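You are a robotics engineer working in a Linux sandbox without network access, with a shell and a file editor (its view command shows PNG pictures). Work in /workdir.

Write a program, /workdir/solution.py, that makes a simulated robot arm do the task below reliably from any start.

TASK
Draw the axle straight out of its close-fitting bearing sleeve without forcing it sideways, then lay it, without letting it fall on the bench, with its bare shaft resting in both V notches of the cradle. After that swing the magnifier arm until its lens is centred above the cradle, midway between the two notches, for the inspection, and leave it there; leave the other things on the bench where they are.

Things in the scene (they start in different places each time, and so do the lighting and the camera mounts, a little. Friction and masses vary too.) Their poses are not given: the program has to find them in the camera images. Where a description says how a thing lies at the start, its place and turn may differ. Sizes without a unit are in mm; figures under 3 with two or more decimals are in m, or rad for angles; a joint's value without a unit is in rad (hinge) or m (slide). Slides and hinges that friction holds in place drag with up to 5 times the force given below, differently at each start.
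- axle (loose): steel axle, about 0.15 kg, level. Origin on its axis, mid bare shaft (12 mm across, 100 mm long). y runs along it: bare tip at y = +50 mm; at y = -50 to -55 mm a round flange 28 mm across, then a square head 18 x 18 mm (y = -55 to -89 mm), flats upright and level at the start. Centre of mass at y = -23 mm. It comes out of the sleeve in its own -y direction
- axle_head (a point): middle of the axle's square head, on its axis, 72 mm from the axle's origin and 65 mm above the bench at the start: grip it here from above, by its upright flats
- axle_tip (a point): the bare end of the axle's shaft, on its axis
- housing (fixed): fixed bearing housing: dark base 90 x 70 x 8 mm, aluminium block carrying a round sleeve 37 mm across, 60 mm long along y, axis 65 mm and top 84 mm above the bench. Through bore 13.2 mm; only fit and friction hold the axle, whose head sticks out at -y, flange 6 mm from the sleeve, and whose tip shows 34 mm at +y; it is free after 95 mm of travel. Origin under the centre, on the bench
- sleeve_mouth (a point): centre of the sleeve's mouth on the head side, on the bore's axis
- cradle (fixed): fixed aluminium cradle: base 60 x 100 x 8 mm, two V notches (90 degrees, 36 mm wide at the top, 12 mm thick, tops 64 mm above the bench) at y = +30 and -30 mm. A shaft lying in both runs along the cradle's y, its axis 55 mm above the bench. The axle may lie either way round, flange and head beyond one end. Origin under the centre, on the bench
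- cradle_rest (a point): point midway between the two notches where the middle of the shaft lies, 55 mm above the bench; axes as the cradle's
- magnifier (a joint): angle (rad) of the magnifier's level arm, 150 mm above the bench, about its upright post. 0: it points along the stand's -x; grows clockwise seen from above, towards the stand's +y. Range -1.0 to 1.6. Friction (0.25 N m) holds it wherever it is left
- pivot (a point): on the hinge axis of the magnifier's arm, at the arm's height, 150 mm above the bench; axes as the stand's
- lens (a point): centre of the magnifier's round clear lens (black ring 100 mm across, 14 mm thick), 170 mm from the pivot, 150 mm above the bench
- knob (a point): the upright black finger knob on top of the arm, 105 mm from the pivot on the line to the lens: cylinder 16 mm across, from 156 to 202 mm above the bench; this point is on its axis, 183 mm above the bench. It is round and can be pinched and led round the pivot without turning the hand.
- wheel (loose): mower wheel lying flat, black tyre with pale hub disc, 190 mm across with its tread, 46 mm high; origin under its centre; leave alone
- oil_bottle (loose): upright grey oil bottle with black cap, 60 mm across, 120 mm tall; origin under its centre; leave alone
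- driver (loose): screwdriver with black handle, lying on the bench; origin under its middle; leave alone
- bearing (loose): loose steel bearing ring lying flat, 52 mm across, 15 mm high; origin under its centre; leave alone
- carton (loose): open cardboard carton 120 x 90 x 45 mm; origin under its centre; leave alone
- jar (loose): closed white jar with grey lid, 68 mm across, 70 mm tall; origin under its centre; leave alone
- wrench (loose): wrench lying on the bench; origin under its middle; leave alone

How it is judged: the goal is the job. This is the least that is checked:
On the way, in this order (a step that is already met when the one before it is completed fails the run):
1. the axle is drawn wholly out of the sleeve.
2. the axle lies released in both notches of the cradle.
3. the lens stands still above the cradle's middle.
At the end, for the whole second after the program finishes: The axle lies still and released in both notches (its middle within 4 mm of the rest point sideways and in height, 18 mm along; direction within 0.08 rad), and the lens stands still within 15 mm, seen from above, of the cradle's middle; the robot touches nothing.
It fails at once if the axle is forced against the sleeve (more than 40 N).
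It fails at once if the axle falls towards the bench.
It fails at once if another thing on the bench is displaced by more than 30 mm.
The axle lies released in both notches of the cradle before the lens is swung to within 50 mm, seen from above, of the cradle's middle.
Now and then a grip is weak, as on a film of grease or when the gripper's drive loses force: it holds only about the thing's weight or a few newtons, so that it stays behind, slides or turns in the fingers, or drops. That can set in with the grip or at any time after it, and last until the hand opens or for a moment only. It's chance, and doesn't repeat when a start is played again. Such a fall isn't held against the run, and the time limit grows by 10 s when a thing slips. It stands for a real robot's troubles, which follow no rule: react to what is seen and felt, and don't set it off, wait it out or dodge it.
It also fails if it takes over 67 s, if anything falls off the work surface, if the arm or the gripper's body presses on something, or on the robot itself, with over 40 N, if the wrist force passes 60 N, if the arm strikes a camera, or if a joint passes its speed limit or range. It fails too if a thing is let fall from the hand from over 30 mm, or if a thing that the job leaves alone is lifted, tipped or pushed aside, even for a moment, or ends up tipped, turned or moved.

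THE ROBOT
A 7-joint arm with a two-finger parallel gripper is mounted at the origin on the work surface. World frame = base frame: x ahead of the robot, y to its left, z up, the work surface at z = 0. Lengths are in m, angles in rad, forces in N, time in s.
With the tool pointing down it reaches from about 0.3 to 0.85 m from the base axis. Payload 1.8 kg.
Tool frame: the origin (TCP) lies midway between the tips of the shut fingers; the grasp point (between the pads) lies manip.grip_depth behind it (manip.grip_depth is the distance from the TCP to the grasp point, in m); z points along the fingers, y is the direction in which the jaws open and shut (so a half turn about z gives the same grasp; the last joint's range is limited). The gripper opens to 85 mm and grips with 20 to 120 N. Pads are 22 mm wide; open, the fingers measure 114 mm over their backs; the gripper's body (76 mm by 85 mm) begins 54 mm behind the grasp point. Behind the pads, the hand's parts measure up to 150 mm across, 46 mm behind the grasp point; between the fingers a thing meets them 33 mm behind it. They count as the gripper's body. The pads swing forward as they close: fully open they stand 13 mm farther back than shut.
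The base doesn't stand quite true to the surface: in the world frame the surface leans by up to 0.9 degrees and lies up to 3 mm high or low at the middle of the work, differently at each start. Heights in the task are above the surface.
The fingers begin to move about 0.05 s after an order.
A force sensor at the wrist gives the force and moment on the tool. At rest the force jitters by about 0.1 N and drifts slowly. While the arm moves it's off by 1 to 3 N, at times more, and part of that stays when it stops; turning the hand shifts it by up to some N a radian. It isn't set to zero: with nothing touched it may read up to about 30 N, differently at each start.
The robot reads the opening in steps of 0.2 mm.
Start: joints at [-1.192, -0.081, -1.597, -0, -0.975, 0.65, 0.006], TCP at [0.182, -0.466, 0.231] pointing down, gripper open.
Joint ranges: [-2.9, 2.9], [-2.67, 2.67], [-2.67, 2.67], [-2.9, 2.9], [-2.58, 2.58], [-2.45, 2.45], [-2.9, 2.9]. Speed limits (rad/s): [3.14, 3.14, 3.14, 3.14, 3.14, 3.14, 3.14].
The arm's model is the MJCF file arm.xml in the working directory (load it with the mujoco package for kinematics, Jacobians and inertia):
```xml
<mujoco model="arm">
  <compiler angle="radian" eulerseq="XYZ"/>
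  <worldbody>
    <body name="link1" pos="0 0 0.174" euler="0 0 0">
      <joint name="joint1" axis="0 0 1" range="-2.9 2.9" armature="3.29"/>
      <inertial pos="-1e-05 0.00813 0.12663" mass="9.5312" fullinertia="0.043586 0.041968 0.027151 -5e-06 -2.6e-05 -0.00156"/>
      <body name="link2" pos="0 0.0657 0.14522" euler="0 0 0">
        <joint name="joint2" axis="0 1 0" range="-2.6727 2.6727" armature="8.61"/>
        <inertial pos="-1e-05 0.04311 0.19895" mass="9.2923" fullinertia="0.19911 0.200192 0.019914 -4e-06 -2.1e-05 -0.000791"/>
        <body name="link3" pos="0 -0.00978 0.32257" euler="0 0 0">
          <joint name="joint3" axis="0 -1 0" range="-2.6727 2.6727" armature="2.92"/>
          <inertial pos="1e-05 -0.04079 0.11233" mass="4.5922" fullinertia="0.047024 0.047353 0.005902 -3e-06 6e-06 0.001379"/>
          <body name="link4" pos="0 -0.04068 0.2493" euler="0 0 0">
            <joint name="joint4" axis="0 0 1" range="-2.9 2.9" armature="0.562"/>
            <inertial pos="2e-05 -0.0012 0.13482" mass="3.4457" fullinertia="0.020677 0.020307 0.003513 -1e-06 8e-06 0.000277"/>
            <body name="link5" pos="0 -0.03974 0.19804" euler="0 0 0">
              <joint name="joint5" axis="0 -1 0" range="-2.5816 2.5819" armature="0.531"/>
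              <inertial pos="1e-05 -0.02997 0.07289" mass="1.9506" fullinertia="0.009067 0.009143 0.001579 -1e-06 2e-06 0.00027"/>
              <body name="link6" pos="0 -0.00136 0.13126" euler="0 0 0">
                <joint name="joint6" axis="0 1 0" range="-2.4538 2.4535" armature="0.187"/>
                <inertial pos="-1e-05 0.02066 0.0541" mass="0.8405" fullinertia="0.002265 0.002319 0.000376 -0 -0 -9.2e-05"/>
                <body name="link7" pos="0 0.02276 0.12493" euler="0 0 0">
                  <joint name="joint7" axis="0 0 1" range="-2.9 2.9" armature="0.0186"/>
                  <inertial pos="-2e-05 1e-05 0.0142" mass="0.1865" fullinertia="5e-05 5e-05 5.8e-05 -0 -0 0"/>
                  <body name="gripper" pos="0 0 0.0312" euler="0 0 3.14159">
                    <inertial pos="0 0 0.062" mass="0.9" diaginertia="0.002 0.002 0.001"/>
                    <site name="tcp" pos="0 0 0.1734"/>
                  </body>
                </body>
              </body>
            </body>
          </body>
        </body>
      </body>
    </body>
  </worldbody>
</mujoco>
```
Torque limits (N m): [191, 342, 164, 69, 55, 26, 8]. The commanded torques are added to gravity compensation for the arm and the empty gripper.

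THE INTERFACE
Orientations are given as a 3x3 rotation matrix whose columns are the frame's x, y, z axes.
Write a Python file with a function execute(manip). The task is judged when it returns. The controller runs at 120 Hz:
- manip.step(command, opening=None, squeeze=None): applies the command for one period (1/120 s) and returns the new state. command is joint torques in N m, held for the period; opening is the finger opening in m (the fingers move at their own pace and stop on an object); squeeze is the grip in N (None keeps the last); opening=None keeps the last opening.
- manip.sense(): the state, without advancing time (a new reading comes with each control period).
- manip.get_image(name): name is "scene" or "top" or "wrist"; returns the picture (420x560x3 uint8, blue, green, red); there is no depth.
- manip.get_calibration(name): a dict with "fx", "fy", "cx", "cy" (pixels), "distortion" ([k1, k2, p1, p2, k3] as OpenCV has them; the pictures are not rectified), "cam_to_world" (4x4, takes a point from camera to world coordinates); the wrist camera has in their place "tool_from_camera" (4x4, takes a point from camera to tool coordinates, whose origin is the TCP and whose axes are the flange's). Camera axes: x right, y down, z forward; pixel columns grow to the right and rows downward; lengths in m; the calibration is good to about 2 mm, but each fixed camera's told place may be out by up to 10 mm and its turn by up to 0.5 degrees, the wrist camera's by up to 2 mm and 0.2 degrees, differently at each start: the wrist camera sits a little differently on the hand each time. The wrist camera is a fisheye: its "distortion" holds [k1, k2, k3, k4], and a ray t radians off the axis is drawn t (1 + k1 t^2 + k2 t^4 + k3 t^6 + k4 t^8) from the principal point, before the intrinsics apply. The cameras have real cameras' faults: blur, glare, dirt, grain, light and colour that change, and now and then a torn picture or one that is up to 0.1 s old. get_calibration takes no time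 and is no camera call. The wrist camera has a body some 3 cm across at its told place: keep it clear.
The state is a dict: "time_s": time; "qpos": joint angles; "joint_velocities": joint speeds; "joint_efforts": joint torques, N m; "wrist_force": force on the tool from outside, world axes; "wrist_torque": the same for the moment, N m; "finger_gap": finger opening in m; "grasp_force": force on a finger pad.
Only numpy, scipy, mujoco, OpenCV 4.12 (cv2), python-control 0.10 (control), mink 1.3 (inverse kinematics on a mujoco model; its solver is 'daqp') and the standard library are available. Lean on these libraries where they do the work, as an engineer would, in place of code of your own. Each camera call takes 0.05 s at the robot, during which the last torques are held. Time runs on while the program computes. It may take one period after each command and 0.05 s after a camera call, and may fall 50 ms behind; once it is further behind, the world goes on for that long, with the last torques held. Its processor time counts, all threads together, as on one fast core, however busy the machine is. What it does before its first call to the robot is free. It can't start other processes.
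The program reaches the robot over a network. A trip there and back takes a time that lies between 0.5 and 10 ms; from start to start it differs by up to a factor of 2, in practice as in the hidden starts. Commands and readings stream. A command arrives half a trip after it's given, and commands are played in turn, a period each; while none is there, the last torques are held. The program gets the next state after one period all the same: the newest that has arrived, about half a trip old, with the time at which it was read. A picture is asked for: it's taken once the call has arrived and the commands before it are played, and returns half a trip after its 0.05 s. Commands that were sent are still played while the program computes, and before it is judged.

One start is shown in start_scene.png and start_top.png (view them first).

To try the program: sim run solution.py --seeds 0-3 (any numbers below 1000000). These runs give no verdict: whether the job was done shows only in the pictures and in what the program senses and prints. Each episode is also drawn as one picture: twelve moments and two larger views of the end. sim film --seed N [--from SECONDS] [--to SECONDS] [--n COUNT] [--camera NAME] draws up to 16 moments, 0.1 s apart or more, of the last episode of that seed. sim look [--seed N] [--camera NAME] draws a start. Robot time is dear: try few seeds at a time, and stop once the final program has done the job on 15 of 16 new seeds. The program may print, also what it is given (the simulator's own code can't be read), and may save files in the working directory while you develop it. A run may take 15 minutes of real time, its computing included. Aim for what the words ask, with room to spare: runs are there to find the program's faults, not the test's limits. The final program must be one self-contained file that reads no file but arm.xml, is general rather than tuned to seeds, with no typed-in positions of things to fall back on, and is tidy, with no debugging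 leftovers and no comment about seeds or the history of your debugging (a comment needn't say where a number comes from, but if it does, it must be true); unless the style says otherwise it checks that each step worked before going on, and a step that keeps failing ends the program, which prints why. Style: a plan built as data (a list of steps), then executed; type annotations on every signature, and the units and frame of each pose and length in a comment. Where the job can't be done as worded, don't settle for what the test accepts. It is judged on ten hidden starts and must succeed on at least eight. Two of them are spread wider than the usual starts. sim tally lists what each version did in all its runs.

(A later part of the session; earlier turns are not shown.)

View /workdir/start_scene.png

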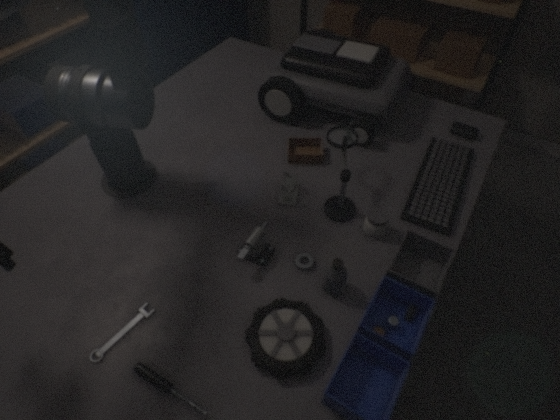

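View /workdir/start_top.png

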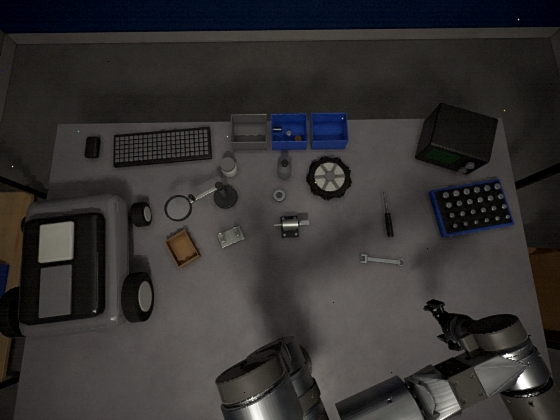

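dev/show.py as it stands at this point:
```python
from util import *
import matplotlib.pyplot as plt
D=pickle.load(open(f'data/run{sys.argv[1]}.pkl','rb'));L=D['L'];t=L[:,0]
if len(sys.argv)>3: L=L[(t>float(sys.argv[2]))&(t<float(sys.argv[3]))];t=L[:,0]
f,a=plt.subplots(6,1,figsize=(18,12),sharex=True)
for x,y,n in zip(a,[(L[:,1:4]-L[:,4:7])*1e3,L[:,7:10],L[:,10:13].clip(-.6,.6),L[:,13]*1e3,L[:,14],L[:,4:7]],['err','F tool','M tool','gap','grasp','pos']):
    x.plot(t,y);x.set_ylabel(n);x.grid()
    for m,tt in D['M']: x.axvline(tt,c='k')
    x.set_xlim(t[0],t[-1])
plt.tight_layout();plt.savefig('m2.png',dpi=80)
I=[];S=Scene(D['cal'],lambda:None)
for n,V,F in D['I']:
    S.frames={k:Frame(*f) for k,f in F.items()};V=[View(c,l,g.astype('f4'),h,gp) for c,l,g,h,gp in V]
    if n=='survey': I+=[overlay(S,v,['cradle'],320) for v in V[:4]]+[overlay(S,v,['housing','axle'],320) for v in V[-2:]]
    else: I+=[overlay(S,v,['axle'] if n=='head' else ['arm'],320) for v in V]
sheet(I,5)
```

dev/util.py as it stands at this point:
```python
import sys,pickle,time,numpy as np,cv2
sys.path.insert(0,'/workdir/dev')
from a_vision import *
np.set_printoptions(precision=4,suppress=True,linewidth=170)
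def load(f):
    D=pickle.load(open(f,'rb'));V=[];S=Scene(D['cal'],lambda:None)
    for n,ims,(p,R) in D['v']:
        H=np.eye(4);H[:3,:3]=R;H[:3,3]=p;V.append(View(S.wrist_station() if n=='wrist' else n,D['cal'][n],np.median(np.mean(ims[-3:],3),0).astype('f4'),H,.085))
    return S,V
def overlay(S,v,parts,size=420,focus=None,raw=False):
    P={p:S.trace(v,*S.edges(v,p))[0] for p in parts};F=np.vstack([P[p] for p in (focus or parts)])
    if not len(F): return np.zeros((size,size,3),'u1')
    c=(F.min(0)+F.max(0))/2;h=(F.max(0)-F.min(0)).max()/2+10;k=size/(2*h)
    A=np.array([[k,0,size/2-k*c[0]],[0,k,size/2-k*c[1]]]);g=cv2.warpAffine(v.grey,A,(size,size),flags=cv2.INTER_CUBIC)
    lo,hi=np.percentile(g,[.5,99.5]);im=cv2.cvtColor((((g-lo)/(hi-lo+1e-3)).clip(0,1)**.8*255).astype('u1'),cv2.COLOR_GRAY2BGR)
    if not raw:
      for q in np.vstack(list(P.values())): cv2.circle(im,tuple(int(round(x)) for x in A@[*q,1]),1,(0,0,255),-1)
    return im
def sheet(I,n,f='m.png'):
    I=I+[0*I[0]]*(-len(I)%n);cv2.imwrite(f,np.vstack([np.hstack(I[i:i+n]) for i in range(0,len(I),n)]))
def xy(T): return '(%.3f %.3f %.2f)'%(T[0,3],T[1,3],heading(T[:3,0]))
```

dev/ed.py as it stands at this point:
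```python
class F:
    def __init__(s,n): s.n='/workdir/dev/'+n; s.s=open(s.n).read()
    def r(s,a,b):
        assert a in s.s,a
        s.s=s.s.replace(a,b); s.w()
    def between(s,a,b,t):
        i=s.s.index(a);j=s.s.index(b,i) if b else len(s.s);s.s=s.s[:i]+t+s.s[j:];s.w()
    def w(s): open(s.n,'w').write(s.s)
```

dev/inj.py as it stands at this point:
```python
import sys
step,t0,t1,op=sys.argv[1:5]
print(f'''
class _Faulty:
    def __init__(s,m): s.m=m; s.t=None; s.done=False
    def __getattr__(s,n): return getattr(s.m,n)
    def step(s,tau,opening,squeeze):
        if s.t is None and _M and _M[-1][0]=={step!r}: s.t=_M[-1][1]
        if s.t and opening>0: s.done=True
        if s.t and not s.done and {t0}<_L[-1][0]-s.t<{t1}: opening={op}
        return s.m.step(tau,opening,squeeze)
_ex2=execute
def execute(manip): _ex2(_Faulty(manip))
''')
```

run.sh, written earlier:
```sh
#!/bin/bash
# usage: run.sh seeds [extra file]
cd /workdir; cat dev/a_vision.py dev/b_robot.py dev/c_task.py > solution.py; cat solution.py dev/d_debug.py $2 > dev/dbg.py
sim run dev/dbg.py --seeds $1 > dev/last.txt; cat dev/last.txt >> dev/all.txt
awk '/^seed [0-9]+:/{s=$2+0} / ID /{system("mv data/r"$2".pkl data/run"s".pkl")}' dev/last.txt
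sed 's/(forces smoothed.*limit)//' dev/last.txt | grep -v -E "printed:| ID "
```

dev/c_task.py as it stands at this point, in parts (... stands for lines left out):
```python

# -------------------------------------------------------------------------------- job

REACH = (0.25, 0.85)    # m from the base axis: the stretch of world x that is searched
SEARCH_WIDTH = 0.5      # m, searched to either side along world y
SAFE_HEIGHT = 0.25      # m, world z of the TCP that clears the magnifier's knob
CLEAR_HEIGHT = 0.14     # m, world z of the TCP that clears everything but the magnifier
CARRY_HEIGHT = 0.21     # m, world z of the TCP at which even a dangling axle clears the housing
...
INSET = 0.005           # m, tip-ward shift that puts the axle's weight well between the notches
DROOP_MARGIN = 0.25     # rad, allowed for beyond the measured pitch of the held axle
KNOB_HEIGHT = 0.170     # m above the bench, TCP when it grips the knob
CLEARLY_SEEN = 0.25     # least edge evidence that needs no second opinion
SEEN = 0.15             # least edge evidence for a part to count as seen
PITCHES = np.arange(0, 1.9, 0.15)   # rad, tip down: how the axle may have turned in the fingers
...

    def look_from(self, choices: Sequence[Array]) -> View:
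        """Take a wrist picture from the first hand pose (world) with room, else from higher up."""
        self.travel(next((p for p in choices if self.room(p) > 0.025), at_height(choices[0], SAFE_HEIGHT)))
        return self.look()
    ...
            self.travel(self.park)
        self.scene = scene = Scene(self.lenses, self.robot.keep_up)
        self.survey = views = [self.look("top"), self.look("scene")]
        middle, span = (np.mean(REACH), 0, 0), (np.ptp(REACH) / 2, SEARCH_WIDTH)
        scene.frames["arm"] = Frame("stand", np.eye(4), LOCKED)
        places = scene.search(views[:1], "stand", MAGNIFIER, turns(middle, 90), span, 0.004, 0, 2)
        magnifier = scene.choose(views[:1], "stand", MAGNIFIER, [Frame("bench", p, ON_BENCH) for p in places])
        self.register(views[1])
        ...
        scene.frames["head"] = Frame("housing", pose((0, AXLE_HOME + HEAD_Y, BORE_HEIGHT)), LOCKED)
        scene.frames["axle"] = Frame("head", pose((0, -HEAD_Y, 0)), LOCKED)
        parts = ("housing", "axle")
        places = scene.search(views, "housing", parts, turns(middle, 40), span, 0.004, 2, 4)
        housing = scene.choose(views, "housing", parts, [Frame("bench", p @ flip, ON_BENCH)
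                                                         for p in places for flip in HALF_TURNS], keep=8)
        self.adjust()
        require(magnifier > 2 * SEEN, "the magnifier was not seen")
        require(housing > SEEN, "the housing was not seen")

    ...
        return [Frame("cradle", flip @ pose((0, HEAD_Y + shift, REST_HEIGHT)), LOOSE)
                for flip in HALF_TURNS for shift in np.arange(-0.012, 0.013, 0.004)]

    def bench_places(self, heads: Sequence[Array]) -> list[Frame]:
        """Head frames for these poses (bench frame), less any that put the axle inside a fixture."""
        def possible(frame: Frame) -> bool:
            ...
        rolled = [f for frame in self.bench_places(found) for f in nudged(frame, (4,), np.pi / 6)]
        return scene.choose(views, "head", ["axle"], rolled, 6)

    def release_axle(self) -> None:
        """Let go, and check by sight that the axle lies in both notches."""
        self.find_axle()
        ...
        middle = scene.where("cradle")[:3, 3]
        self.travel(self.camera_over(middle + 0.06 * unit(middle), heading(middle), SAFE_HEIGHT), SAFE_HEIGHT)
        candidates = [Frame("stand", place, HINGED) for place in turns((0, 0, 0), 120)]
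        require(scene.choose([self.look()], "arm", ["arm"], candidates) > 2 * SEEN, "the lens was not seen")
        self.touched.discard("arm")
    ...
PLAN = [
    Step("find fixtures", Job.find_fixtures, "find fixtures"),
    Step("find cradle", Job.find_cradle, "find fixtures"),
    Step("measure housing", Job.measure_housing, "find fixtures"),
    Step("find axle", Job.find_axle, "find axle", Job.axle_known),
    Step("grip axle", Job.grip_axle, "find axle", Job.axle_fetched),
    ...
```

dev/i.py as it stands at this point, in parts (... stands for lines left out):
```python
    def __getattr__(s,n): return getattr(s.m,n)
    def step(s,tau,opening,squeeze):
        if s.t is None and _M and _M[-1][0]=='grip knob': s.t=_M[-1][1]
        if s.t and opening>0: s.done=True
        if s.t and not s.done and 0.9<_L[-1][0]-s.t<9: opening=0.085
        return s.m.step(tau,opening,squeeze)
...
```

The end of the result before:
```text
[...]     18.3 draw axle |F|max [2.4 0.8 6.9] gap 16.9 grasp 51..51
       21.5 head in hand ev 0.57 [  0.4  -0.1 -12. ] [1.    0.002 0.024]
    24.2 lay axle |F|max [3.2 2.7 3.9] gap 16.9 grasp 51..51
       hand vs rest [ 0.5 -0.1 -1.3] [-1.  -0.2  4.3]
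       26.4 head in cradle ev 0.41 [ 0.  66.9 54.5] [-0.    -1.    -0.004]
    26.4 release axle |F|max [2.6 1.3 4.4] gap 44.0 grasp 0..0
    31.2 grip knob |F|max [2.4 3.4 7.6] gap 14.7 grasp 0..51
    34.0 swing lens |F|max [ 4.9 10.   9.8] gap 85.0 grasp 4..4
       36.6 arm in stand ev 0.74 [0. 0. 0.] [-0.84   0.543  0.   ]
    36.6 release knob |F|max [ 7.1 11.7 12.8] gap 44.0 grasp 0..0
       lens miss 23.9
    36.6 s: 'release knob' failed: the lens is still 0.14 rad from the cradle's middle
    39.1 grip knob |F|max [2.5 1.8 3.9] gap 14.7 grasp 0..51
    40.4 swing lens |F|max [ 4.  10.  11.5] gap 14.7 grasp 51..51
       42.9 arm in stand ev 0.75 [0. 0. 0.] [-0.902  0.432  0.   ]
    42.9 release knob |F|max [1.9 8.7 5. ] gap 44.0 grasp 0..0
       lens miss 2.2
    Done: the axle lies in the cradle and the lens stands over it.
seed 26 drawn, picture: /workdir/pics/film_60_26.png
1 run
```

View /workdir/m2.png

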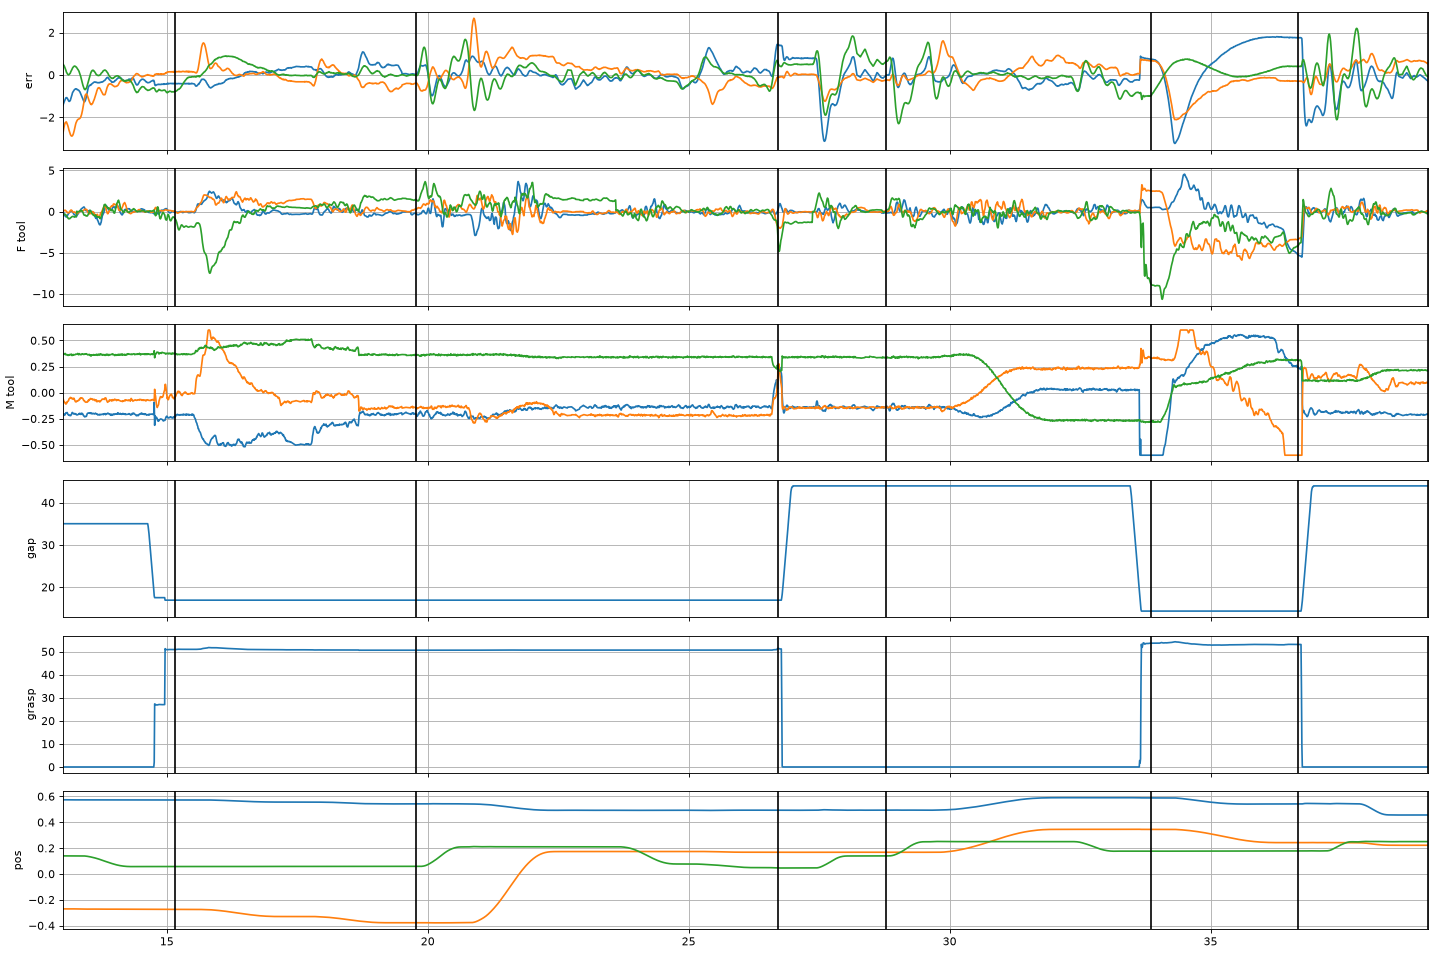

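```bash
cd /workdir; python dev/show.py 23; python -c "
import cv2;a=cv2.imread('m.png');cv2.imwrite('m.png',a[320:1280])"
cat > dev/t4.py <<'E'
from util import *
for n in (14,18,19,23,16,25,0,6):
    D=pickle.load(open(f'data/run{n}.pkl','rb'));S=Scene(D['cal'],lambda:None)
    for k,V,F in D['I']:
        S.frames={a:Frame(*f) for a,f in F.items()};V=[View(c,l,g.astype('f4'),h,gp) for c,l,g,h,gp in V]
        if k=='survey': SV=V
        elif k=='head' and S.frames['head'].parent!='hand': print(n,S.frames['head'].parent,[(v.camera[:5]+'*'*bool(v.grey.mean()<5),round(float(S.evidence(v,'axle').mean()),2)) for v in V],'before',[round(float(S.evidence(v,'axle').mean()),2) for v in SV])
E
python dev/t4.py
```

View /workdir/m.png

```text
14 cradle [('wrist', -0.08), ('scene', -0.04)] before [-0.05, -0.01, -0.0, -0.02, -0.01, -0.07]
14 bench [('top', 0.24), ('scene', 0.17), ('top*', 0.28), ('scene*', 0.17)] before [0.0, 0.01, 0.0, 0.0, 0.03, -0.0]
14 bench [('top', 0.24), ('scene', 0.18), ('wrist', 0.3)] before [0.0, 0.0, -0.02, 0.0, 0.01, 0.01]
14 bench [('top', 0.23), ('scene', 0.19), ('wrist', 0.28), ('wrist', 0.36)] before [-0.01, 0.02, 0.0, 0.0, 0.02, 0.01]
14 bench [('top', 0.31), ('scene', 0.31), ('top*', 0.32), ('scene*', 0.29)] before [0.06, 0.02, 0.05, 0.0, 0.18, 0.15]
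14 bench [('top', 0.28), ('scene', 0.28), ('wrist', 0.47)] before [0.07, 0.02, 0.07, 0.0, 0.22, 0.16]
14 bench [('top', 0.25), ('scene', 0.35), ('wrist', 0.43), ('wrist', 0.41)] before [0.06, 0.03, 0.06, 0.0, 0.15, 0.13]
14 cradle [('wrist', 0.42), ('scene', 0.2)] before [-0.13, 0.01, -0.06, -0.02, -0.01, 0.02]
18 housing [('wrist', 0.39), ('scene', 0.01)] before [0.1, -0.01, 0.12, 0.0, -0.0, -0.06]
18 bench [('top', 0.27), ('scene', 0.25), ('top*', 0.28), ('scene*', 0.25)] before [0.07, 0.07, 0.09, 0.0, 0.09, -0.0]
18 bench [('top*', 0.48), ('scene*', 0.18), ('wrist', 0.46)] before [0.03, 0.04, 0.0, 0.0, 0.13, 0.12]
18 bench [('top*', 0.27), ('scene*', 0.24), ('wrist', 0.36), ('wrist', 0.47)] before [0.07, 0.11, 0.13, 0.0, 0.08, -0.11]
18 cradle [('wrist', 0.41), ('scene', 0.16)] before [-0.04, -0.01, -0.03, -0.09, 0.03, -0.01]
19 cradle [('wrist', 0.02), ('scene', 0.01)] before [0.02, -0.0, 0.1, -0.01, -0.03, 0.0]
19 bench [('top', 0.39), ('scene', 0.38), ('top*', 0.41), ('scene*', 0.38)] before [0.01, 0.02, 0.0, 0.03, 0.06, 0.08]
19 bench [('top*', 0.39), ('scene*', 0.39), ('wrist', 0.41)] before [0.01, 0.03, -0.01, 0.04, 0.07, 0.08]
19 bench [('top*', 0.4), ('scene*', 0.37), ('wrist', 0.45), ('wrist', 0.38)] before [0.03, 0.04, 0.02, 0.04, 0.08, 0.08]
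19 cradle [('wrist', 0.53), ('scene', 0.22)] before [0.03, 0.01, 0.09, -0.0, -0.06, -0.07]
Traceback (most recent call last):
  File "/workdir/dev/show.py", line 3, in <module>
    D=pickle.load(open(f'data/run{sys.argv[1]}.pkl','rb'));L=D['L'];t=L[:,0]
                  ~~~~^^^^^^^^^^^^^^^^^^^^^^^^^^^^^^^^^^^
FileNotFoundError: [Errno 2] No such file or directory: 'data/run23.pkl'
Traceback (most recent call last):
  File "/workdir/dev/t4.py", line 3, in <module>
    D=pickle.load(open(f'data/run{n}.pkl','rb'));S=Scene(D['cal'],lambda:None)
                  ~~~~^^^^^^^^^^^^^^^^^^^^^^^^^
FileNotFoundError: [Errno 2] No such file or directory: 'data/run23.pkl'
```

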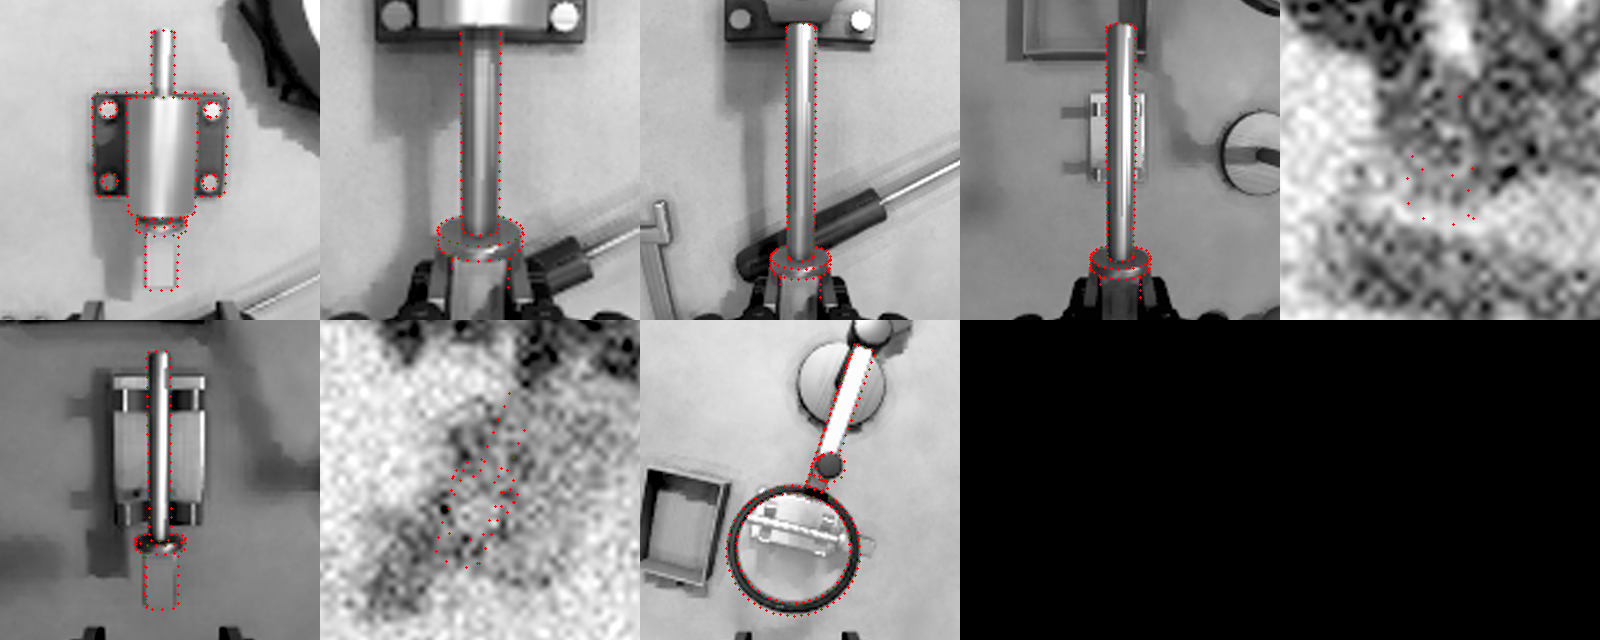

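```bash
cd /workdir/dev; python - <<'E'
from ed import F
t=F('c_task.py')
t.between("    def bench_places","    def release_axle",'''    def bench_places(self, heads: Sequence[Array], fixed: Sequence[View]) -> list[Frame]:
        """Head frames for those poses (bench frame) at which a fallen axle can lie.

        It cannot lie inside a fixture, and it must be new in the `fixed` views: a shape that
        was there at the start is a tool, which is to be left alone.
        """
        scene = self.scene

        def possible(frame: Frame) -> bool:
            scene.frames["head"] = frame
            now, before = (np.mean([scene.evidence(view, "axle").mean() for view in views])
                           for views in (fixed, self.survey[:2]))
            free = scene.clearance(self.park, OPENING, ["axle"], FIXTURES) > -0.009
            return free and now > max(before + 0.06, 1.5 * before)

        return list(filter(possible, (Frame("bench", head, LOOSE) for head in heads)))

    def axle_supported(self) -> bool:
        """Whether, by what the hand has done and felt, the sleeve or the cradle bears the axle."""
        if self.axle_place != "hand":
            return self.axle_place == "housing" and not self.drawn
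        return not self.lost_grip() if self.drawn else self.engagement() > 0.015

    def find_axle(self) -> None:
        """Let go and see where the axle is: in the sleeve, in the cradle or fallen."""
        scene = self.scene
        places = self.cradle_places() if self.drawn else self.sleeve_places()
        needed = FAINTLY_SEEN if self.axle_supported() else CLEARLY_SEEN
        self.let_go()
        near = [f for f in places
                if np.linalg.norm((scene.where(f.parent) @ f.guess - self.robot.hand)[:2, 3]) < 0.12]
        if not near or scene.choose([self.look(), self.look("scene")], "head", ["axle"], near) < needed:
            self.search_bench(places)
        self.touched.discard("axle")

    def search_bench(self, places: list[Frame]) -> None:
        """Seek the axle with the fixed cameras, at `places` and all over the bench, then close by."""
        scene = self.scene
        scene.frames["head"] = places[0]
        self.travel(self.park)
        fixed = [self.look("top"), self.look("scene")]
        changes = [view.change_since(before) for view, before in zip(fixed, self.survey)]
        lying = [p @ LYING for p in turns(SEARCH_MIDDLE, 60)]
        found = scene.search(changes, "head", ["axle"], lying, np.add(SEARCH_SPAN, 0.1), 0.004, 1, 10)
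        scene.choose(fixed + changes, "head", ["axle"], places + self.bench_places(found, fixed))
        views = [*changes, self.look_from(self.beside_head())]
        self.close_in(views, fixed)
        views.append(self.look_from([self.above_head()]))
        self.close_in(views, fixed)
        require(scene.evidence(views[-1], "axle").mean() > FAINTLY_SEEN, "the axle is nowhere to be seen")

    def close_in(self, views: list[View], fixed: Sequence[View]) -> None:
        """Seek the axle near where it is thought to be, trusting the last of `views` most."""
        scene = self.scene
        candidates = nudged(scene.frames["head"], (1,), 0.005)
        if self.axle_place == "bench":
            head = np.linalg.inv(scene.where("bench")) @ scene.where("head")
            middle, yaw = apply(head, (0, TIP_Y, 0)) * (1, 1, 0), heading(head[:3, 1]) - np.pi / 2
            lying = [pose(middle, (0, 0, yaw + turn)) @ flip @ LYING
                     for flip in HALF_TURNS for turn in np.linspace(-0.2, 0.2, 9)]
            found = scene.search(views[::-1], "head", ["axle"], lying, (0.1, 0.1), 0.002, 1, 6)
            candidates += [rolled for frame in self.bench_places(found, fixed)
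                           for rolled in nudged(frame, (4,), np.pi / 6)]
        scene.choose(views, "head", ["axle"], candidates, 6)

''')
t.between("REACH = (0.25","SAFE_HEIGHT",'''SEARCH_MIDDLE = (0.55, 0, 0)    # m, bench frame: middle of the bench within the arm's reach
SEARCH_SPAN = (0.3, 0.5)        # m, searched to either side of it along x and y
''')
t.r("        middle, span = (np.mean(REACH), 0, 0), (np.ptp(REACH) / 2, SEARCH_WIDTH)\n","")
t.r("turns(middle, 90), span","turns(SEARCH_MIDDLE, 90), SEARCH_SPAN");t.r("turns(middle, 40), span","turns(SEARCH_MIDDLE, 40), SEARCH_SPAN")
t.between("CLEARLY_SEEN =","PITCHES","FAINTLY_SEEN, CLEARLY_SEEN = 0.12, 0.27     # levels of mean edge evidence; a bare bench gives 0\n")
t.r("> 2 * SEEN","> CLEARLY_SEEN");t.r("> SEEN","> FAINTLY_SEEN")
E
cd ..; python dev/inj.py "measure housing" 2.2 9 0.0178 > dev/i.py; sed -i 's/if s.t and opening>0/if s.t and _L[-1][0]-s.t>2.3 and opening>0/' dev/i.py; dev/run.sh 23 dev/i.py; grep -q Traceback dev/last.txt || { echo "
Job.axle_supported=lambda s: s.drawn
_fa=Job.search_bench" >> dev/i.py; dev/run.sh 23 dev/i.py;  python dev/inj.py "grip axle" 3.9 4.4 0.025 > dev/i.py; dev/run.sh 27 dev/i.py; }
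```

```bash
cd /workdir; cat dev/c_task.py | head -330; awk 'length>120{print FILENAME": "FNR": "length}' solution.py; python -m pyflakes solution.py
```

```text
seed 23: ran (43.23 s, 0.05 s of it while the program computed)
  peaks : {'wrist_N': 9.54, 'joint_speed': 0.69}
    12.1 measure housing |F|max [2.7 2.4 1.2] gap 44.0 grasp 0..0
       bench [ 0.002  -0.0102 -0.0048] wrist [0.0001 0.0003 0.0002] r 169.1
    14.6 grip axle |F|max [1.  1.  1.6] gap 17.9 grasp 0..8
       hand vs grip [-0.   0.1 -0.5]
    14.6 s: 'grip axle' failed: the grip is weak
       16.7 head in housing ev 0.23 [ -0.1 -57.3  65. ] [-0.  1. -0.]
    16.7 find axle |F|max [1.5 2.7 2.3] gap 44.0 grasp 0..0
    19.1 grip axle |F|max [1.1 1.3 1.6] gap 16.7 grasp 0..51
       21.7 head in hand ev 0.60 [  0.1   0.1 -12. ] [0.999 0.001 0.047]
       23.8 head in hand ev 0.65 [  0.    0.1 -12. ] [0.999 0.001 0.034]
    23.8 draw axle |F|max [2.  1.2 6.4] gap 16.7 grasp 50..51
       26.9 head in hand ev 0.58 [ -0.1   0.1 -11.9] [1.    0.001 0.026]
    29.6 lay axle |F|max [2.5 2.1 3.8] gap 16.7 grasp 50..51
       hand vs rest [ 0.3 -0.  -1.3] [-0.6 -0.4  3.7]
       31.7 head in cradle ev 0.35 [-0.3 66.7 54.6] [ 0.008 -1.    -0.011]
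    31.7 release axle |F|max [0.9 1.4 4.6] gap 44.0 grasp 0..0
    36.6 grip knob |F|max [2.4 3.4 6.5] gap 14.7 grasp 0..51
    39.4 swing lens |F|max [3.6 9.7 9.1] gap 14.7 grasp 50..50
       41.9 arm in stand ev 0.76 [0. 0. 0.] [-0.915  0.404  0.   ]
    41.9 release knob |F|max [3.7 7.4 1.7] gap 44.0 grasp 0..0
       lens miss 0.1
    Done: the axle lies in the cradle and the lens stands over it.
seed 23 drawn, picture: /workdir/pics/film_61_23.png
1 run
seed 23: ran (49.15 s, 0.2 s of it while the program computed)
  peaks : {'wrist_N': 9.8, 'joint_speed': 0.69}
    11.4 measure housing |F|max [2.7 3.2 1.4] gap 44.0 grasp 0..0
       bench [ 0.002  -0.0097 -0.0048] wrist [0.     0.0002 0.0001] r 169.1
    13.9 grip axle |F|max [1.3 0.9 1.5] gap 17.9 grasp 0..7
       hand vs grip [ 0.   0.2 -0.5]
    13.9 s: 'grip axle' failed: the grip is weak
       16.0 head in housing ev 0.24 [ -0.1 -57.1  65. ] [-0.  1. -0.]
       19.1 head in housing ev 0.11 [  0.  -58.2  65. ] [ 0.  1. -0.]
       21.5 head in housing ev 0.24 [  0.  -56.7  65. ] [ 0.  1. -0.]
       22.9 head in housing ev 0.28 [ -0.  -56.9  65. ] [ 0.  1. -0.]
    22.9 find axle |F|max [4.6 4.3 3.7] gap 44.0 grasp 0..0
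    25.0 grip axle |F|max [1.4 1.2 3.3] gap 16.9 grasp 0..51
       27.6 head in hand ev 0.62 [ -0.1  -0.  -11.7] [0.999 0.001 0.047]
       29.6 head in hand ev 0.66 [  0.    0.  -11.7] [0.999 0.001 0.033]
    29.6 draw axle |F|max [1.5 1.  3.9] gap 16.9 grasp 50..50
       32.8 head in hand ev 0.57 [ -0.1   0.1 -11.8] [0.999 0.001 0.033]
    35.6 lay axle |F|max [3.  1.9 4.3] gap 16.9 grasp 50..51
       hand vs rest [ 0.3 -0.  -1.2] [-0.4 -0.4  3.1]
       37.6 head in cradle ev 0.33 [-0.1 66.8 54.5] [ 0.004 -1.    -0.011]
    37.6 release axle |F|max [1.1 1.2 4.3] gap 44.0 grasp 0..0
    42.6 grip knob |F|max [2.6 3.9 6.8] gap 14.7 grasp 0..51
    45.4 swing lens |F|max [3.5 9.5 9.2] gap 14.7 grasp 50..50
       47.8 arm in stand ev 0.76 [0. 0. 0.] [-0.915  0.404  0.   ]
    47.8 release knob |F|max [3.1 7.5 3. ] gap 44.0 grasp 0..0
       lens miss -0.0
    Done: the axle lies in the cradle and the lens stands over it.
seed 23 drawn, picture: /workdir/pics/film_62_23.png
1 run
seed 27: ran (63.69 s, 0.1 s of it while the program computed)
  peaks : {'wrist_N': 15.38, 'joint_speed': 0.71}
    12.2 measure housing |F|max [1.6 2.8 1.8] gap 44.0 grasp 0..0
       bench [-0.0048  0.0075 -0.0116] wrist [-0.0003  0.0006  0.0003] r 169.7
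    14.6 grip axle |F|max [1.3 2.  3. ] gap 16.9 grasp 0..51
       17.1 head in hand ev 0.54 [  0.5   0.2 -11.4] [ 0.998 -0.004  0.067]
       19.1 head in hand ev 0.28 [  4.2   0.9 -10.8] [0.958 0.002 0.286]
    19.1 draw axle |F|max [2.2 1.7 6.2] gap 10.3 grasp 0..0
    19.2 lay axle |F|max [0.2 0.2 0.2] gap 5.4 grasp 0..0
       hand vs rest [-491.8  191.8  -10.7] [-0.   0.2  0.2]
    19.2 s: 'lay axle' failed: the axle slipped out of the fingers
       23.9 head in bench ev 0.40 [ 646.3 -423.9   21.2] [-0.142  0.989 -0.038]
       27.2 head in bench ev 0.41 [ 646.7 -422.2   18.1] [-0.149  0.985 -0.087]
       29.2 head in bench ev 0.45 [ 645.6 -422.8   18.5] [-0.14   0.986 -0.086]
    29.2 find axle |F|max [3.8 3.5 3.1] gap 44.0 grasp 0..0
    31.1 grip axle |F|max [ 2.2  1.7 10.9] gap 35.0 grasp 0..1
       hand vs grip [-0.7  1.6 -6.2]
    31.1 s: 'grip axle' failed: the hand met more than 10 N
       35.7 head in bench ev 0.44 [ 642.8 -421.8   19.7] [-0.106  0.992 -0.07 ]
       39.0 head in bench ev 0.42 [ 643.3 -422.4   18.6] [-0.108  0.992 -0.068]
       41.2 head in bench ev 0.43 [ 640.3 -423.    17.9] [-0.095  0.992 -0.083]
    41.2 find axle |F|max [2.5 2.7 2.9] gap 44.0 grasp 0..0
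    43.6 grip axle |F|max [1.4 2.4 9.4] gap 17.3 grasp 0..48
       47.4 head in hand ev 0.61 [  1.9  -0.3 -11.3] [ 0.989 -0.006  0.147]
    50.3 lay axle |F|max [ 3.3  4.  12.3] gap 17.1 grasp 44..44
       hand vs rest [ 0.7  0.2 -2.9] [-0.3  0.5  6.7]
       52.3 head in cradle ev 0.44 [ 0.5 66.3 55.1] [-0.003 -1.     0.009]
    52.3 release axle |F|max [1.2 1.2 7. ] gap 44.0 grasp 0..0
    57.2 grip knob |F|max [2.5 2.3 3.9] gap 14.7 grasp 0..51
    59.9 swing lens |F|max [ 4.4  7.4 10. ] gap 14.7 grasp 50..50
       62.3 arm in stand ev 0.72 [0. 0. 0.] [-0.88   0.476  0.   ]
    62.3 release knob |F|max [4.6 4.6 2.6] gap 44.0 grasp 0..0
       lens miss -0.7
    Done: the axle lies in the cradle and the lens stands over it.
seed 27 drawn, picture: /workdir/pics/film_63_27.png
1 run
```

```text

# -------------------------------------------------------------------------------- job

SEARCH_MIDDLE = (0.55, 0, 0)    # m, bench frame: middle of the bench within the arm's reach
SEARCH_SPAN = (0.3, 0.5)        # m, searched to either side of it along x and y
SAFE_HEIGHT = 0.25      # m, world z of the TCP that clears the magnifier's knob
CLEAR_HEIGHT = 0.14     # m, world z of the TCP that clears everything but the magnifier
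CARRY_HEIGHT = 0.21     # m, world z of the TCP at which even a dangling axle clears the housing
OPENING = 0.044         # m, usual finger opening
NARROW_OPENING = 0.035  # m, finger opening on the way down to the axle's head
GRIP_DEPTH = 0.012      # m, TCP below the axle's axis, which keeps the fingers above the wheel
INSET = 0.005           # m, tip-ward shift that puts the axle's weight well between the notches
DROOP_MARGIN = 0.25     # rad, allowed for beyond the measured pitch of the held axle
KNOB_HEIGHT = 0.170     # m above the bench, TCP when it grips the knob
FAINTLY_SEEN, CLEARLY_SEEN = 0.12, 0.27     # levels of mean edge evidence; a bare bench gives 0
PITCHES = np.arange(0, 1.9, 0.15)   # rad, tip down: how the axle may have turned in the fingers

# Prior deviations of a frame along (m) and about (rad) its own x, y and z.
LOCKED = (0, 0, 0, 0, 0, 0)
ON_BENCH = (0.02, 0.02, 0, 0, 0, 0.3)
HINGED = (0, 0, 0, 0, 0, 0.3)
IN_SLEEVE = (0.0005, 0.01, 0.0005, 0.005, 0, 0.005)
IN_HAND = (0.001, 0.005, 0.002, 0.1, 0, 0.01)
LOOSE = (0.01, 0.01, 0.004, 0.05, 0.3, 0.2)

MAGNIFIER = ("stand", "arm")
FIXTURES = ("housing", "cradle", *MAGNIFIER)
HAND_ON_HEAD = hand_down((0, 0, -GRIP_DEPTH), np.pi / 2)     # hand's pose in the head frame
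LYING = pose((0, 0, 0.0156), (-0.08, 0, 0))     # head's pose, bench frame, with flange and tip on the bench
HALF_TURNS = turns((0, 0, 0), 2)


def nudged(frame: Frame, axes: Sequence[int], step: float) -> list[Frame]:
    """Copies of a frame shifted by -1, 0 and 1 `step` (m or rad) on each of the given axes."""
    return [replace(frame, offset=frame.offset + step * np.array(signs) @ np.eye(6)[list(axes)])
            for signs in itertools.product((0, -1, 1), repeat=len(axes))]


def at_height(hand: Array, height: float) -> Array:
    """The same hand pose (world) with its TCP at world z = `height` (m)."""
    return pose((height - hand[2, 3]) * UP) @ hand


def within_turn(hand: Array) -> Array:
    """The nearest hand pose (world) whose turn the last joint can reach."""
    excess = relative_yaw(hand) - np.clip(relative_yaw(hand), -YAW_LIMIT, YAW_LIMIT)
    return hand @ pose(turn=(0, 0, excess))


def require(condition: bool, complaint: str) -> None:
    """Fail the present step unless the condition holds."""
    if not condition:
        raise StepFailed(complaint)


@dataclass(frozen=True)
class Laying:
    """Path into the cradle: an arc round the far notch, which levels an axle that droops."""
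    cradle: Array       # world pose of the cradle, turned so that y points the way the tip will
    head: Array         # m, hand frame, middle of the axle's head
    droop: float        # rad, the steepest tip-down pitch of the axle that the path allows for

    def hand(self, share: float) -> Array:
        """Hand pose (world) from the start of the path (0) to the axle's rest (1)."""
        wanted = self.droop * (1 - share)
        pitch = min(wanted, np.pi / 2)
        # An axle swung past the vertical starts further out, so that its tip clears the notch.
        beyond = (TIP_Y - HEAD_Y) * np.sin(wanted - pitch)      # m, cradle y
        apex = (0, NOTCH_EDGE + beyond, REST_HEIGHT - SHAFT_RADIUS * 2 ** 0.5)      # m, cradle frame
        from_apex = (0, HEAD_Y + INSET - NOTCH_EDGE, SHAFT_RADIUS * np.hypot(1, np.cos(pitch)))     # m, axle axes
        return self.cradle @ hand_down(apply(pose(apex, (-pitch, 0, 0)), from_apex), np.pi / 2) @ pose(-self.head)


class Job:
    """The steps of the task and what they share.

    The axle hangs from the frame "head" (middle of its square head, the axle's axes), whose
    parent says where the axle is: "housing", "hand", "cradle" or "bench".
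    """

    def __init__(self, manip: Any) -> None:
        self.robot = Robot(manip)
        self.lenses = {name: manip.get_calibration(name) for name in ("top", "scene", "wrist")}
        self.scene = Scene(self.lenses, self.robot.keep_up)
        self.park = self.robot.target       # world pose of the hand, out of the fixed cameras' way
        self.survey: list[View] = []        # pictures of the untouched bench, fixed cameras first
        self.drawn = False                  # whether the axle is out of the sleeve
        self.touched: set[str] = set()      # parts that may have moved since they were seen

    # Looking and moving

    def look(self, camera: str = "wrist") -> View:
        """Take a picture at rest."""
        self.robot.hold(0.15 if camera == "wrist" else 0)
        grey = self.robot.picture(camera)
        frame = self.scene.wrist_station() if camera == "wrist" else camera
        return View(frame, self.lenses[camera], grey, self.robot.hand, self.robot.gap)

    def camera_over(self, point: Array, yaw: float, height: float) -> Array:
        """Hand pose (world) at z = `height` (m) and `yaw` (rad), its camera over a world point (m)."""
        ahead = self.lenses["wrist"]["tool_from_camera"][0, 3]
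        return within_turn(hand_down((*point[:2], height), yaw) @ pose((-ahead, 0, 0)))

    @property
    def axle_place(self) -> str:
        """Where the axle is believed to be."""
        return self.scene.frames["head"].parent

    def room(self, hand: Array, things: Sequence[str] = FIXTURES) -> float:
        """Clearance (m) of the gripper and its load from `things` at a hand pose (world)."""
        moving = (*GRIPPER, "axle") if self.axle_place == "hand" else GRIPPER
        return self.scene.clearance(hand, OPENING, moving, things)

    def travel(self, goal: Array, floor: float = CLEAR_HEIGHT, **options: Any) -> bool:
        """Go to a hand pose (world), crossing the bench at world z >= `floor` (m); False if stopped."""
        start = self.robot.target
        for height in floor + np.array([0, 0.05, 0.11]):
            ends = [at_height(p, max(p[2, 3], height)) for p in (start, goal)]
            rooms = [self.room(blend(*ends, share), MAGNIFIER) for share in np.linspace(0, 1, 20)]
            if min(rooms) >= min(0.025, rooms[0] - 0.002, rooms[-1] - 0.002):
                break
        return all(np.allclose(stop, self.robot.target, atol=5e-4) or self.robot.move(stop, **options)
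                   for stop in (*ends, goal))

    def look_from(self, choices: Sequence[Array]) -> View:
        """Take a wrist picture from the first hand pose (world) with room, else from higher up."""
        self.travel(next((p for p in choices if self.room(p) > 0.025), at_height(choices[0], SAFE_HEIGHT)))
        return self.look()

    def adjust(self) -> None:
        """Fit all parts found so far, the bench and the cameras to all survey pictures."""
        frames = self.scene.frames
        self.scene.fit(self.survey, [p for p in PARTS if p in frames], list(frames), (5, 4, 3, 2, 1.5))

    def register(self, view: View) -> None:
        """Line a fixed camera up with the parts as the other pictures place them."""
        frames = self.scene.frames
        self.scene.choose([view], view.camera, [p for p in PARTS if p in frames],
                          nudged(frames[view.camera], (0, 1), 0.006), keep=1)

    def pin_down(self, views: Sequence[View], root: str, parts: Sequence[str], flips: Sequence[Array]) -> float:
        """Search finely round a fixture's rough pose, turned by each of `flips`; return its evidence."""
        scene = self.scene
        rough = np.linalg.inv(scene.where("bench")) @ scene.where(root)
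        places = [rough @ flip @ pose(turn=yaw * UP) for flip in flips for yaw in np.linspace(-0.12, 0.12, 7)]
        found = scene.search(views, root, parts, places, (0.03, 0.03), 0.0015, 1, 4)
        return scene.choose(views, root, parts, [Frame("bench", p, ON_BENCH) for p in found])

    # Survey steps

    def find_fixtures(self) -> None:
        """Find the magnifier and the housing with its axle in the fixed cameras."""
        self.robot.opening = OPENING
        if self.survey:
            self.travel(self.park)
        self.scene = scene = Scene(self.lenses, self.robot.keep_up)
        self.survey = views = [self.look("top"), self.look("scene")]
        scene.frames["arm"] = Frame("stand", np.eye(4), LOCKED)
        places = scene.search(views[:1], "stand", MAGNIFIER, turns(SEARCH_MIDDLE, 90), SEARCH_SPAN, 0.004, 0, 2)
        magnifier = scene.choose(views[:1], "stand", MAGNIFIER, [Frame("bench", p, ON_BENCH) for p in places])
        self.register(views[1])
        self.adjust()
        scene.frames["head"] = Frame("housing", pose((0, AXLE_HOME + HEAD_Y, BORE_HEIGHT)), LOCKED)
        scene.frames["axle"] = Frame("head", pose((0, -HEAD_Y, 0)), LOCKED)
        parts = ("housing", "axle")
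        places = scene.search(views, "housing", parts, turns(SEARCH_MIDDLE, 40), SEARCH_SPAN, 0.004, 2, 4)
        housing = scene.choose(views, "housing", parts, [Frame("bench", p @ flip, ON_BENCH)
                                                         for p in places for flip in HALF_TURNS], keep=8)
        self.adjust()
        require(magnifier > CLEARLY_SEEN, "the magnifier was not seen")
        require(housing > FAINTLY_SEEN, "the housing was not seen")

    def find_cradle(self) -> None:
        """Find the cradle on the circle that the lens sweeps, then measure it from close by."""
        scene = self.scene
        pivot = scene.where("stand")[:3, 3] * (1, 1, 0)
        self.survey.append(self.look_from([self.camera_over(pivot - 0.1 * unit(pivot), heading(pivot), SAFE_HEIGHT)]))
        self.adjust()
        views = [*self.survey[:2], self.survey[-1]]
        places = scene.search(views, "cradle", ["cradle"], turns(pivot, 30, np.pi), (0.19, 0.19), 0.003, 1, 4,
                              (LENS_REACH - 0.015, LENS_REACH + 0.015))
        scene.choose(views, "cradle", ["cradle"], [Frame("bench", p, ON_BENCH) for p in places])
        self.survey.append(self.look_from([at_height(self.plan_laying().hand(1), CLEAR_HEIGHT)]))
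        evidence = self.pin_down([self.survey[-1], *views], "cradle", ["cradle"], HALF_TURNS[:1])
        self.adjust()
        require(evidence > FAINTLY_SEEN, "the cradle was not seen")

    def measure_housing(self) -> None:
        """Measure the housing and its axle from beside and from above."""
        scene, parts = self.scene, ("housing", "axle")
        self.survey.append(self.look_from(self.beside_head()))
        self.pin_down([self.survey[-1], self.survey[0]], "housing", parts, HALF_TURNS)
        self.survey.append(self.look_from([self.above_head()]))
        self.adjust()
        for view in self.survey[:2]:
            self.register(view)
        self.adjust()
        require(scene.evidence(self.survey[-1], "housing").mean() > FAINTLY_SEEN, "the housing was not seen from close by")

    # The axle

    def grip_pose(self) -> Array:
        """Hand pose (world) that grips the axle's head, square to the bench."""
        bench = self.scene.where("bench")
        head = np.linalg.inv(bench) @ self.scene.where("head")
        hand = pose(head[:3, 3], (0, 0, heading(head[:3, 1]) - np.pi / 2)) @ HAND_ON_HEAD
        return within_turn(bench @ at_height(hand, max(hand[2, 3], 0.004)))

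    def above_head(self) -> Array:
        """Hand pose (world) from which the hand comes down on the axle's head."""
        return at_height(self.grip_pose(), CLEAR_HEIGHT)

    def beside_head(self) -> list[Array]:
        """Hand poses (world) to either side of `above_head`, the one nearer the base first."""
        return sorted((self.above_head() @ pose((0, 0.08 * side, 0)) for side in SIDES),
                      key=lambda hand: abs(np.linalg.norm(hand[:2, 3]) - 0.45))

    def plan_laying(self) -> Laying:
        """The way round to lay the axle that leaves the hand room, and else turns it least."""
        scene, held = self.scene, self.axle_place == "hand"
        head = scene.where("head", np.eye(4)) if held else np.linalg.inv(HAND_ON_HEAD)
        droop = DROOP_MARGIN + (self.axle_pitch() if held else 0.0)

        def merit(laying: Laying) -> float:
            hands = [at_height(laying.hand(0), CARRY_HEIGHT), *map(laying.hand, np.linspace(0, 1, 5))]
            room = min(self.room(hand, ("housing", *MAGNIFIER)) for hand in hands)
            yaw = relative_yaw(hands[-1])
            turn = abs(yaw - relative_yaw(self.robot.target if held else self.grip_pose()))
            return min(room, 0.02) - 0.002 * turn - (abs(yaw) > YAW_LIMIT)

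        return max((Laying(scene.where("cradle") @ flip, head[:3, 3], droop) for flip in HALF_TURNS), key=merit)

    def lost_grip(self) -> bool:
        """Whether the fingers have shut further than the head or the knob allows."""
        return self.robot.gap < 0.011

    def weak_grip(self) -> bool:
        """Whether the pads press with much less than was ordered, or hold nothing."""
        return self.robot.state["grasp_force"] < self.robot.squeeze / 2 or self.lost_grip()

    def see_axle_in_hand(self, pitches: Vector, cameras: Sequence[str] = ("wrist",)) -> None:
        """Measure how the axle sits in the fingers, trying `pitches` (rad, tip down)."""
        require(not self.lost_grip(), "the axle slipped out of the fingers")
        held = np.linalg.inv(HAND_ON_HEAD)
        candidates = [Frame("hand", held @ pose(turn=(-pitch, 0, 0)) @ pose((0, slide, 0)), IN_HAND)
                      for pitch in pitches for slide in np.arange(0, 0.026, 0.005)]
        self.scene.choose([self.look(camera) for camera in cameras], "head", ["axle"], candidates)

    def axle_pitch(self) -> float:
        """How far (rad) the held axle points below the hand's x axis."""
        along = self.scene.where("head", np.eye(4))[:3, 1]
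        return max(0.0, float(np.arctan2(along[2], along[0])))

    def grip_axle(self) -> None:
        """Come down on the head and close on it, giving way sideways."""
        robot, grip = self.robot, self.grip_pose()
        self.touched.add("axle")
        require(self.room(grip) > 0, "there is no room for the fingers at the axle's head")
        robot.opening = NARROW_OPENING
        self.travel(self.above_head())
        robot.tare()
        robot.move(grip, 1.1, limit=10.0)
        robot.tare()
        robot.set_fingers(0.0, 20.0, soft=(0, 1, 0))
        robot.set_fingers(0.0, 45.0, soft=(0, 1, 1))
        widest = 0.020 if self.axle_place == "housing" else 0.0265     # m; a loose head may lie corner up
        require(0.015 < robot.gap < widest, f"the fingers closed to {robot.gap * 1000:.0f} mm, not on the head")
        require(not self.weak_grip(), "the grip is weak")
        self.drawn = self.axle_place != "housing"
        self.scene.frames["head"] = Frame("hand", np.linalg.inv(HAND_ON_HEAD), IN_HAND)

    def engagement(self) -> float:
        """How far (m, housing y) the tip of the held axle lies behind the sleeve's mouth."""
        axle = np.linalg.inv(self.scene.where("housing")) @ self.scene.where("axle", self.robot.hand)
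        return apply(axle, (0, TIP_Y, 0))[1] + SLEEVE_HALF

    def pull_to(self, engagement: float, stop: Callable[[], bool]) -> None:
        """Pull along the bore, giving way across it, until `engagement` (m) is left."""
        length = self.engagement() - engagement
        if length > 0.003:
            goal = pose(-length * self.scene.where("housing")[:3, 1]) @ self.robot.target
            require(self.robot.move(goal, 0.6 + length / 0.05, soft=(0, 1, 1), stop=stop, limit=33.0),
                    "the grip gave way")

    def draw_axle(self) -> None:
        """Draw the axle out, checking while the sleeve can still bear it that it comes along."""
        def failing() -> bool:
            return self.lost_grip() or (self.weak_grip() and self.engagement() > 0.025)

        self.robot.move(pose(BORE_PLAY * UP) @ self.robot.target, soft=(0, 1, 1))
        self.pull_to(0.035, failing)
        self.see_axle_in_hand([0])
        slide = self.scene.where("head", np.eye(4))[0, 3]      # m, hand x
        require(slide < 0.007 and not self.weak_grip(), "the axle slides in the fingers")
        for _ in range(2):
            self.pull_to(-0.015, failing)
            self.see_axle_in_hand(PITCHES[PITCHES < 0.7])
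            self.drawn = self.engagement() < -0.007
            if self.drawn:
                break
        require(self.drawn, "the axle is still in the sleeve")

    def lay_axle(self) -> None:
        """Carry the axle over the cradle, see how it hangs, and lower it until the notches bear it."""
        robot = self.robot
        self.travel(at_height(self.plan_laying().hand(0), CARRY_HEIGHT), CARRY_HEIGHT, stop=self.lost_grip)
        self.see_axle_in_hand(PITCHES, ("wrist", "scene"))
        laying = self.plan_laying()
        if np.linalg.norm((laying.hand(0) - robot.target)[:2, 3]) > 0.015:
            self.travel(at_height(laying.hand(0), CARRY_HEIGHT), CARRY_HEIGHT, stop=self.lost_grip)
        require(not self.lost_grip(), "the axle slipped out of the fingers")

        def above() -> float:
            """Height (m, world z) of the hand above the end of the path."""
            return robot.hand[2, 3] - laying.hand(1)[2, 3]

        def borne() -> bool:
            """Whether to stop; turning the axle level in the fingers takes the larger force (N)."""
            return robot.force[2] > (3.0 if above() < 0.003 else 13.0) or self.lost_grip()

        robot.tare()
        require(robot.move(laying.hand(0), 1.2, stop=self.lost_grip, limit=10.0),
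                "the axle slipped out of the fingers")
        robot.tare()
        if robot.follow(laying.hand, 1.0 + 1.3 * laying.droop, soft=(0, 1, 0), stop=borne):
            robot.move(pose(-0.006 * UP) @ robot.target, 0.8, soft=(0, 1, 0), stop=borne)
        require(not self.lost_grip(), "the axle slipped out of the fingers")
        require(robot.force[2] > 0.7, "the notches were not felt")
        require(above() < 0.012, f"the axle met something {above() * 1000:.0f} mm too high")

solution.py: 839: 123
```

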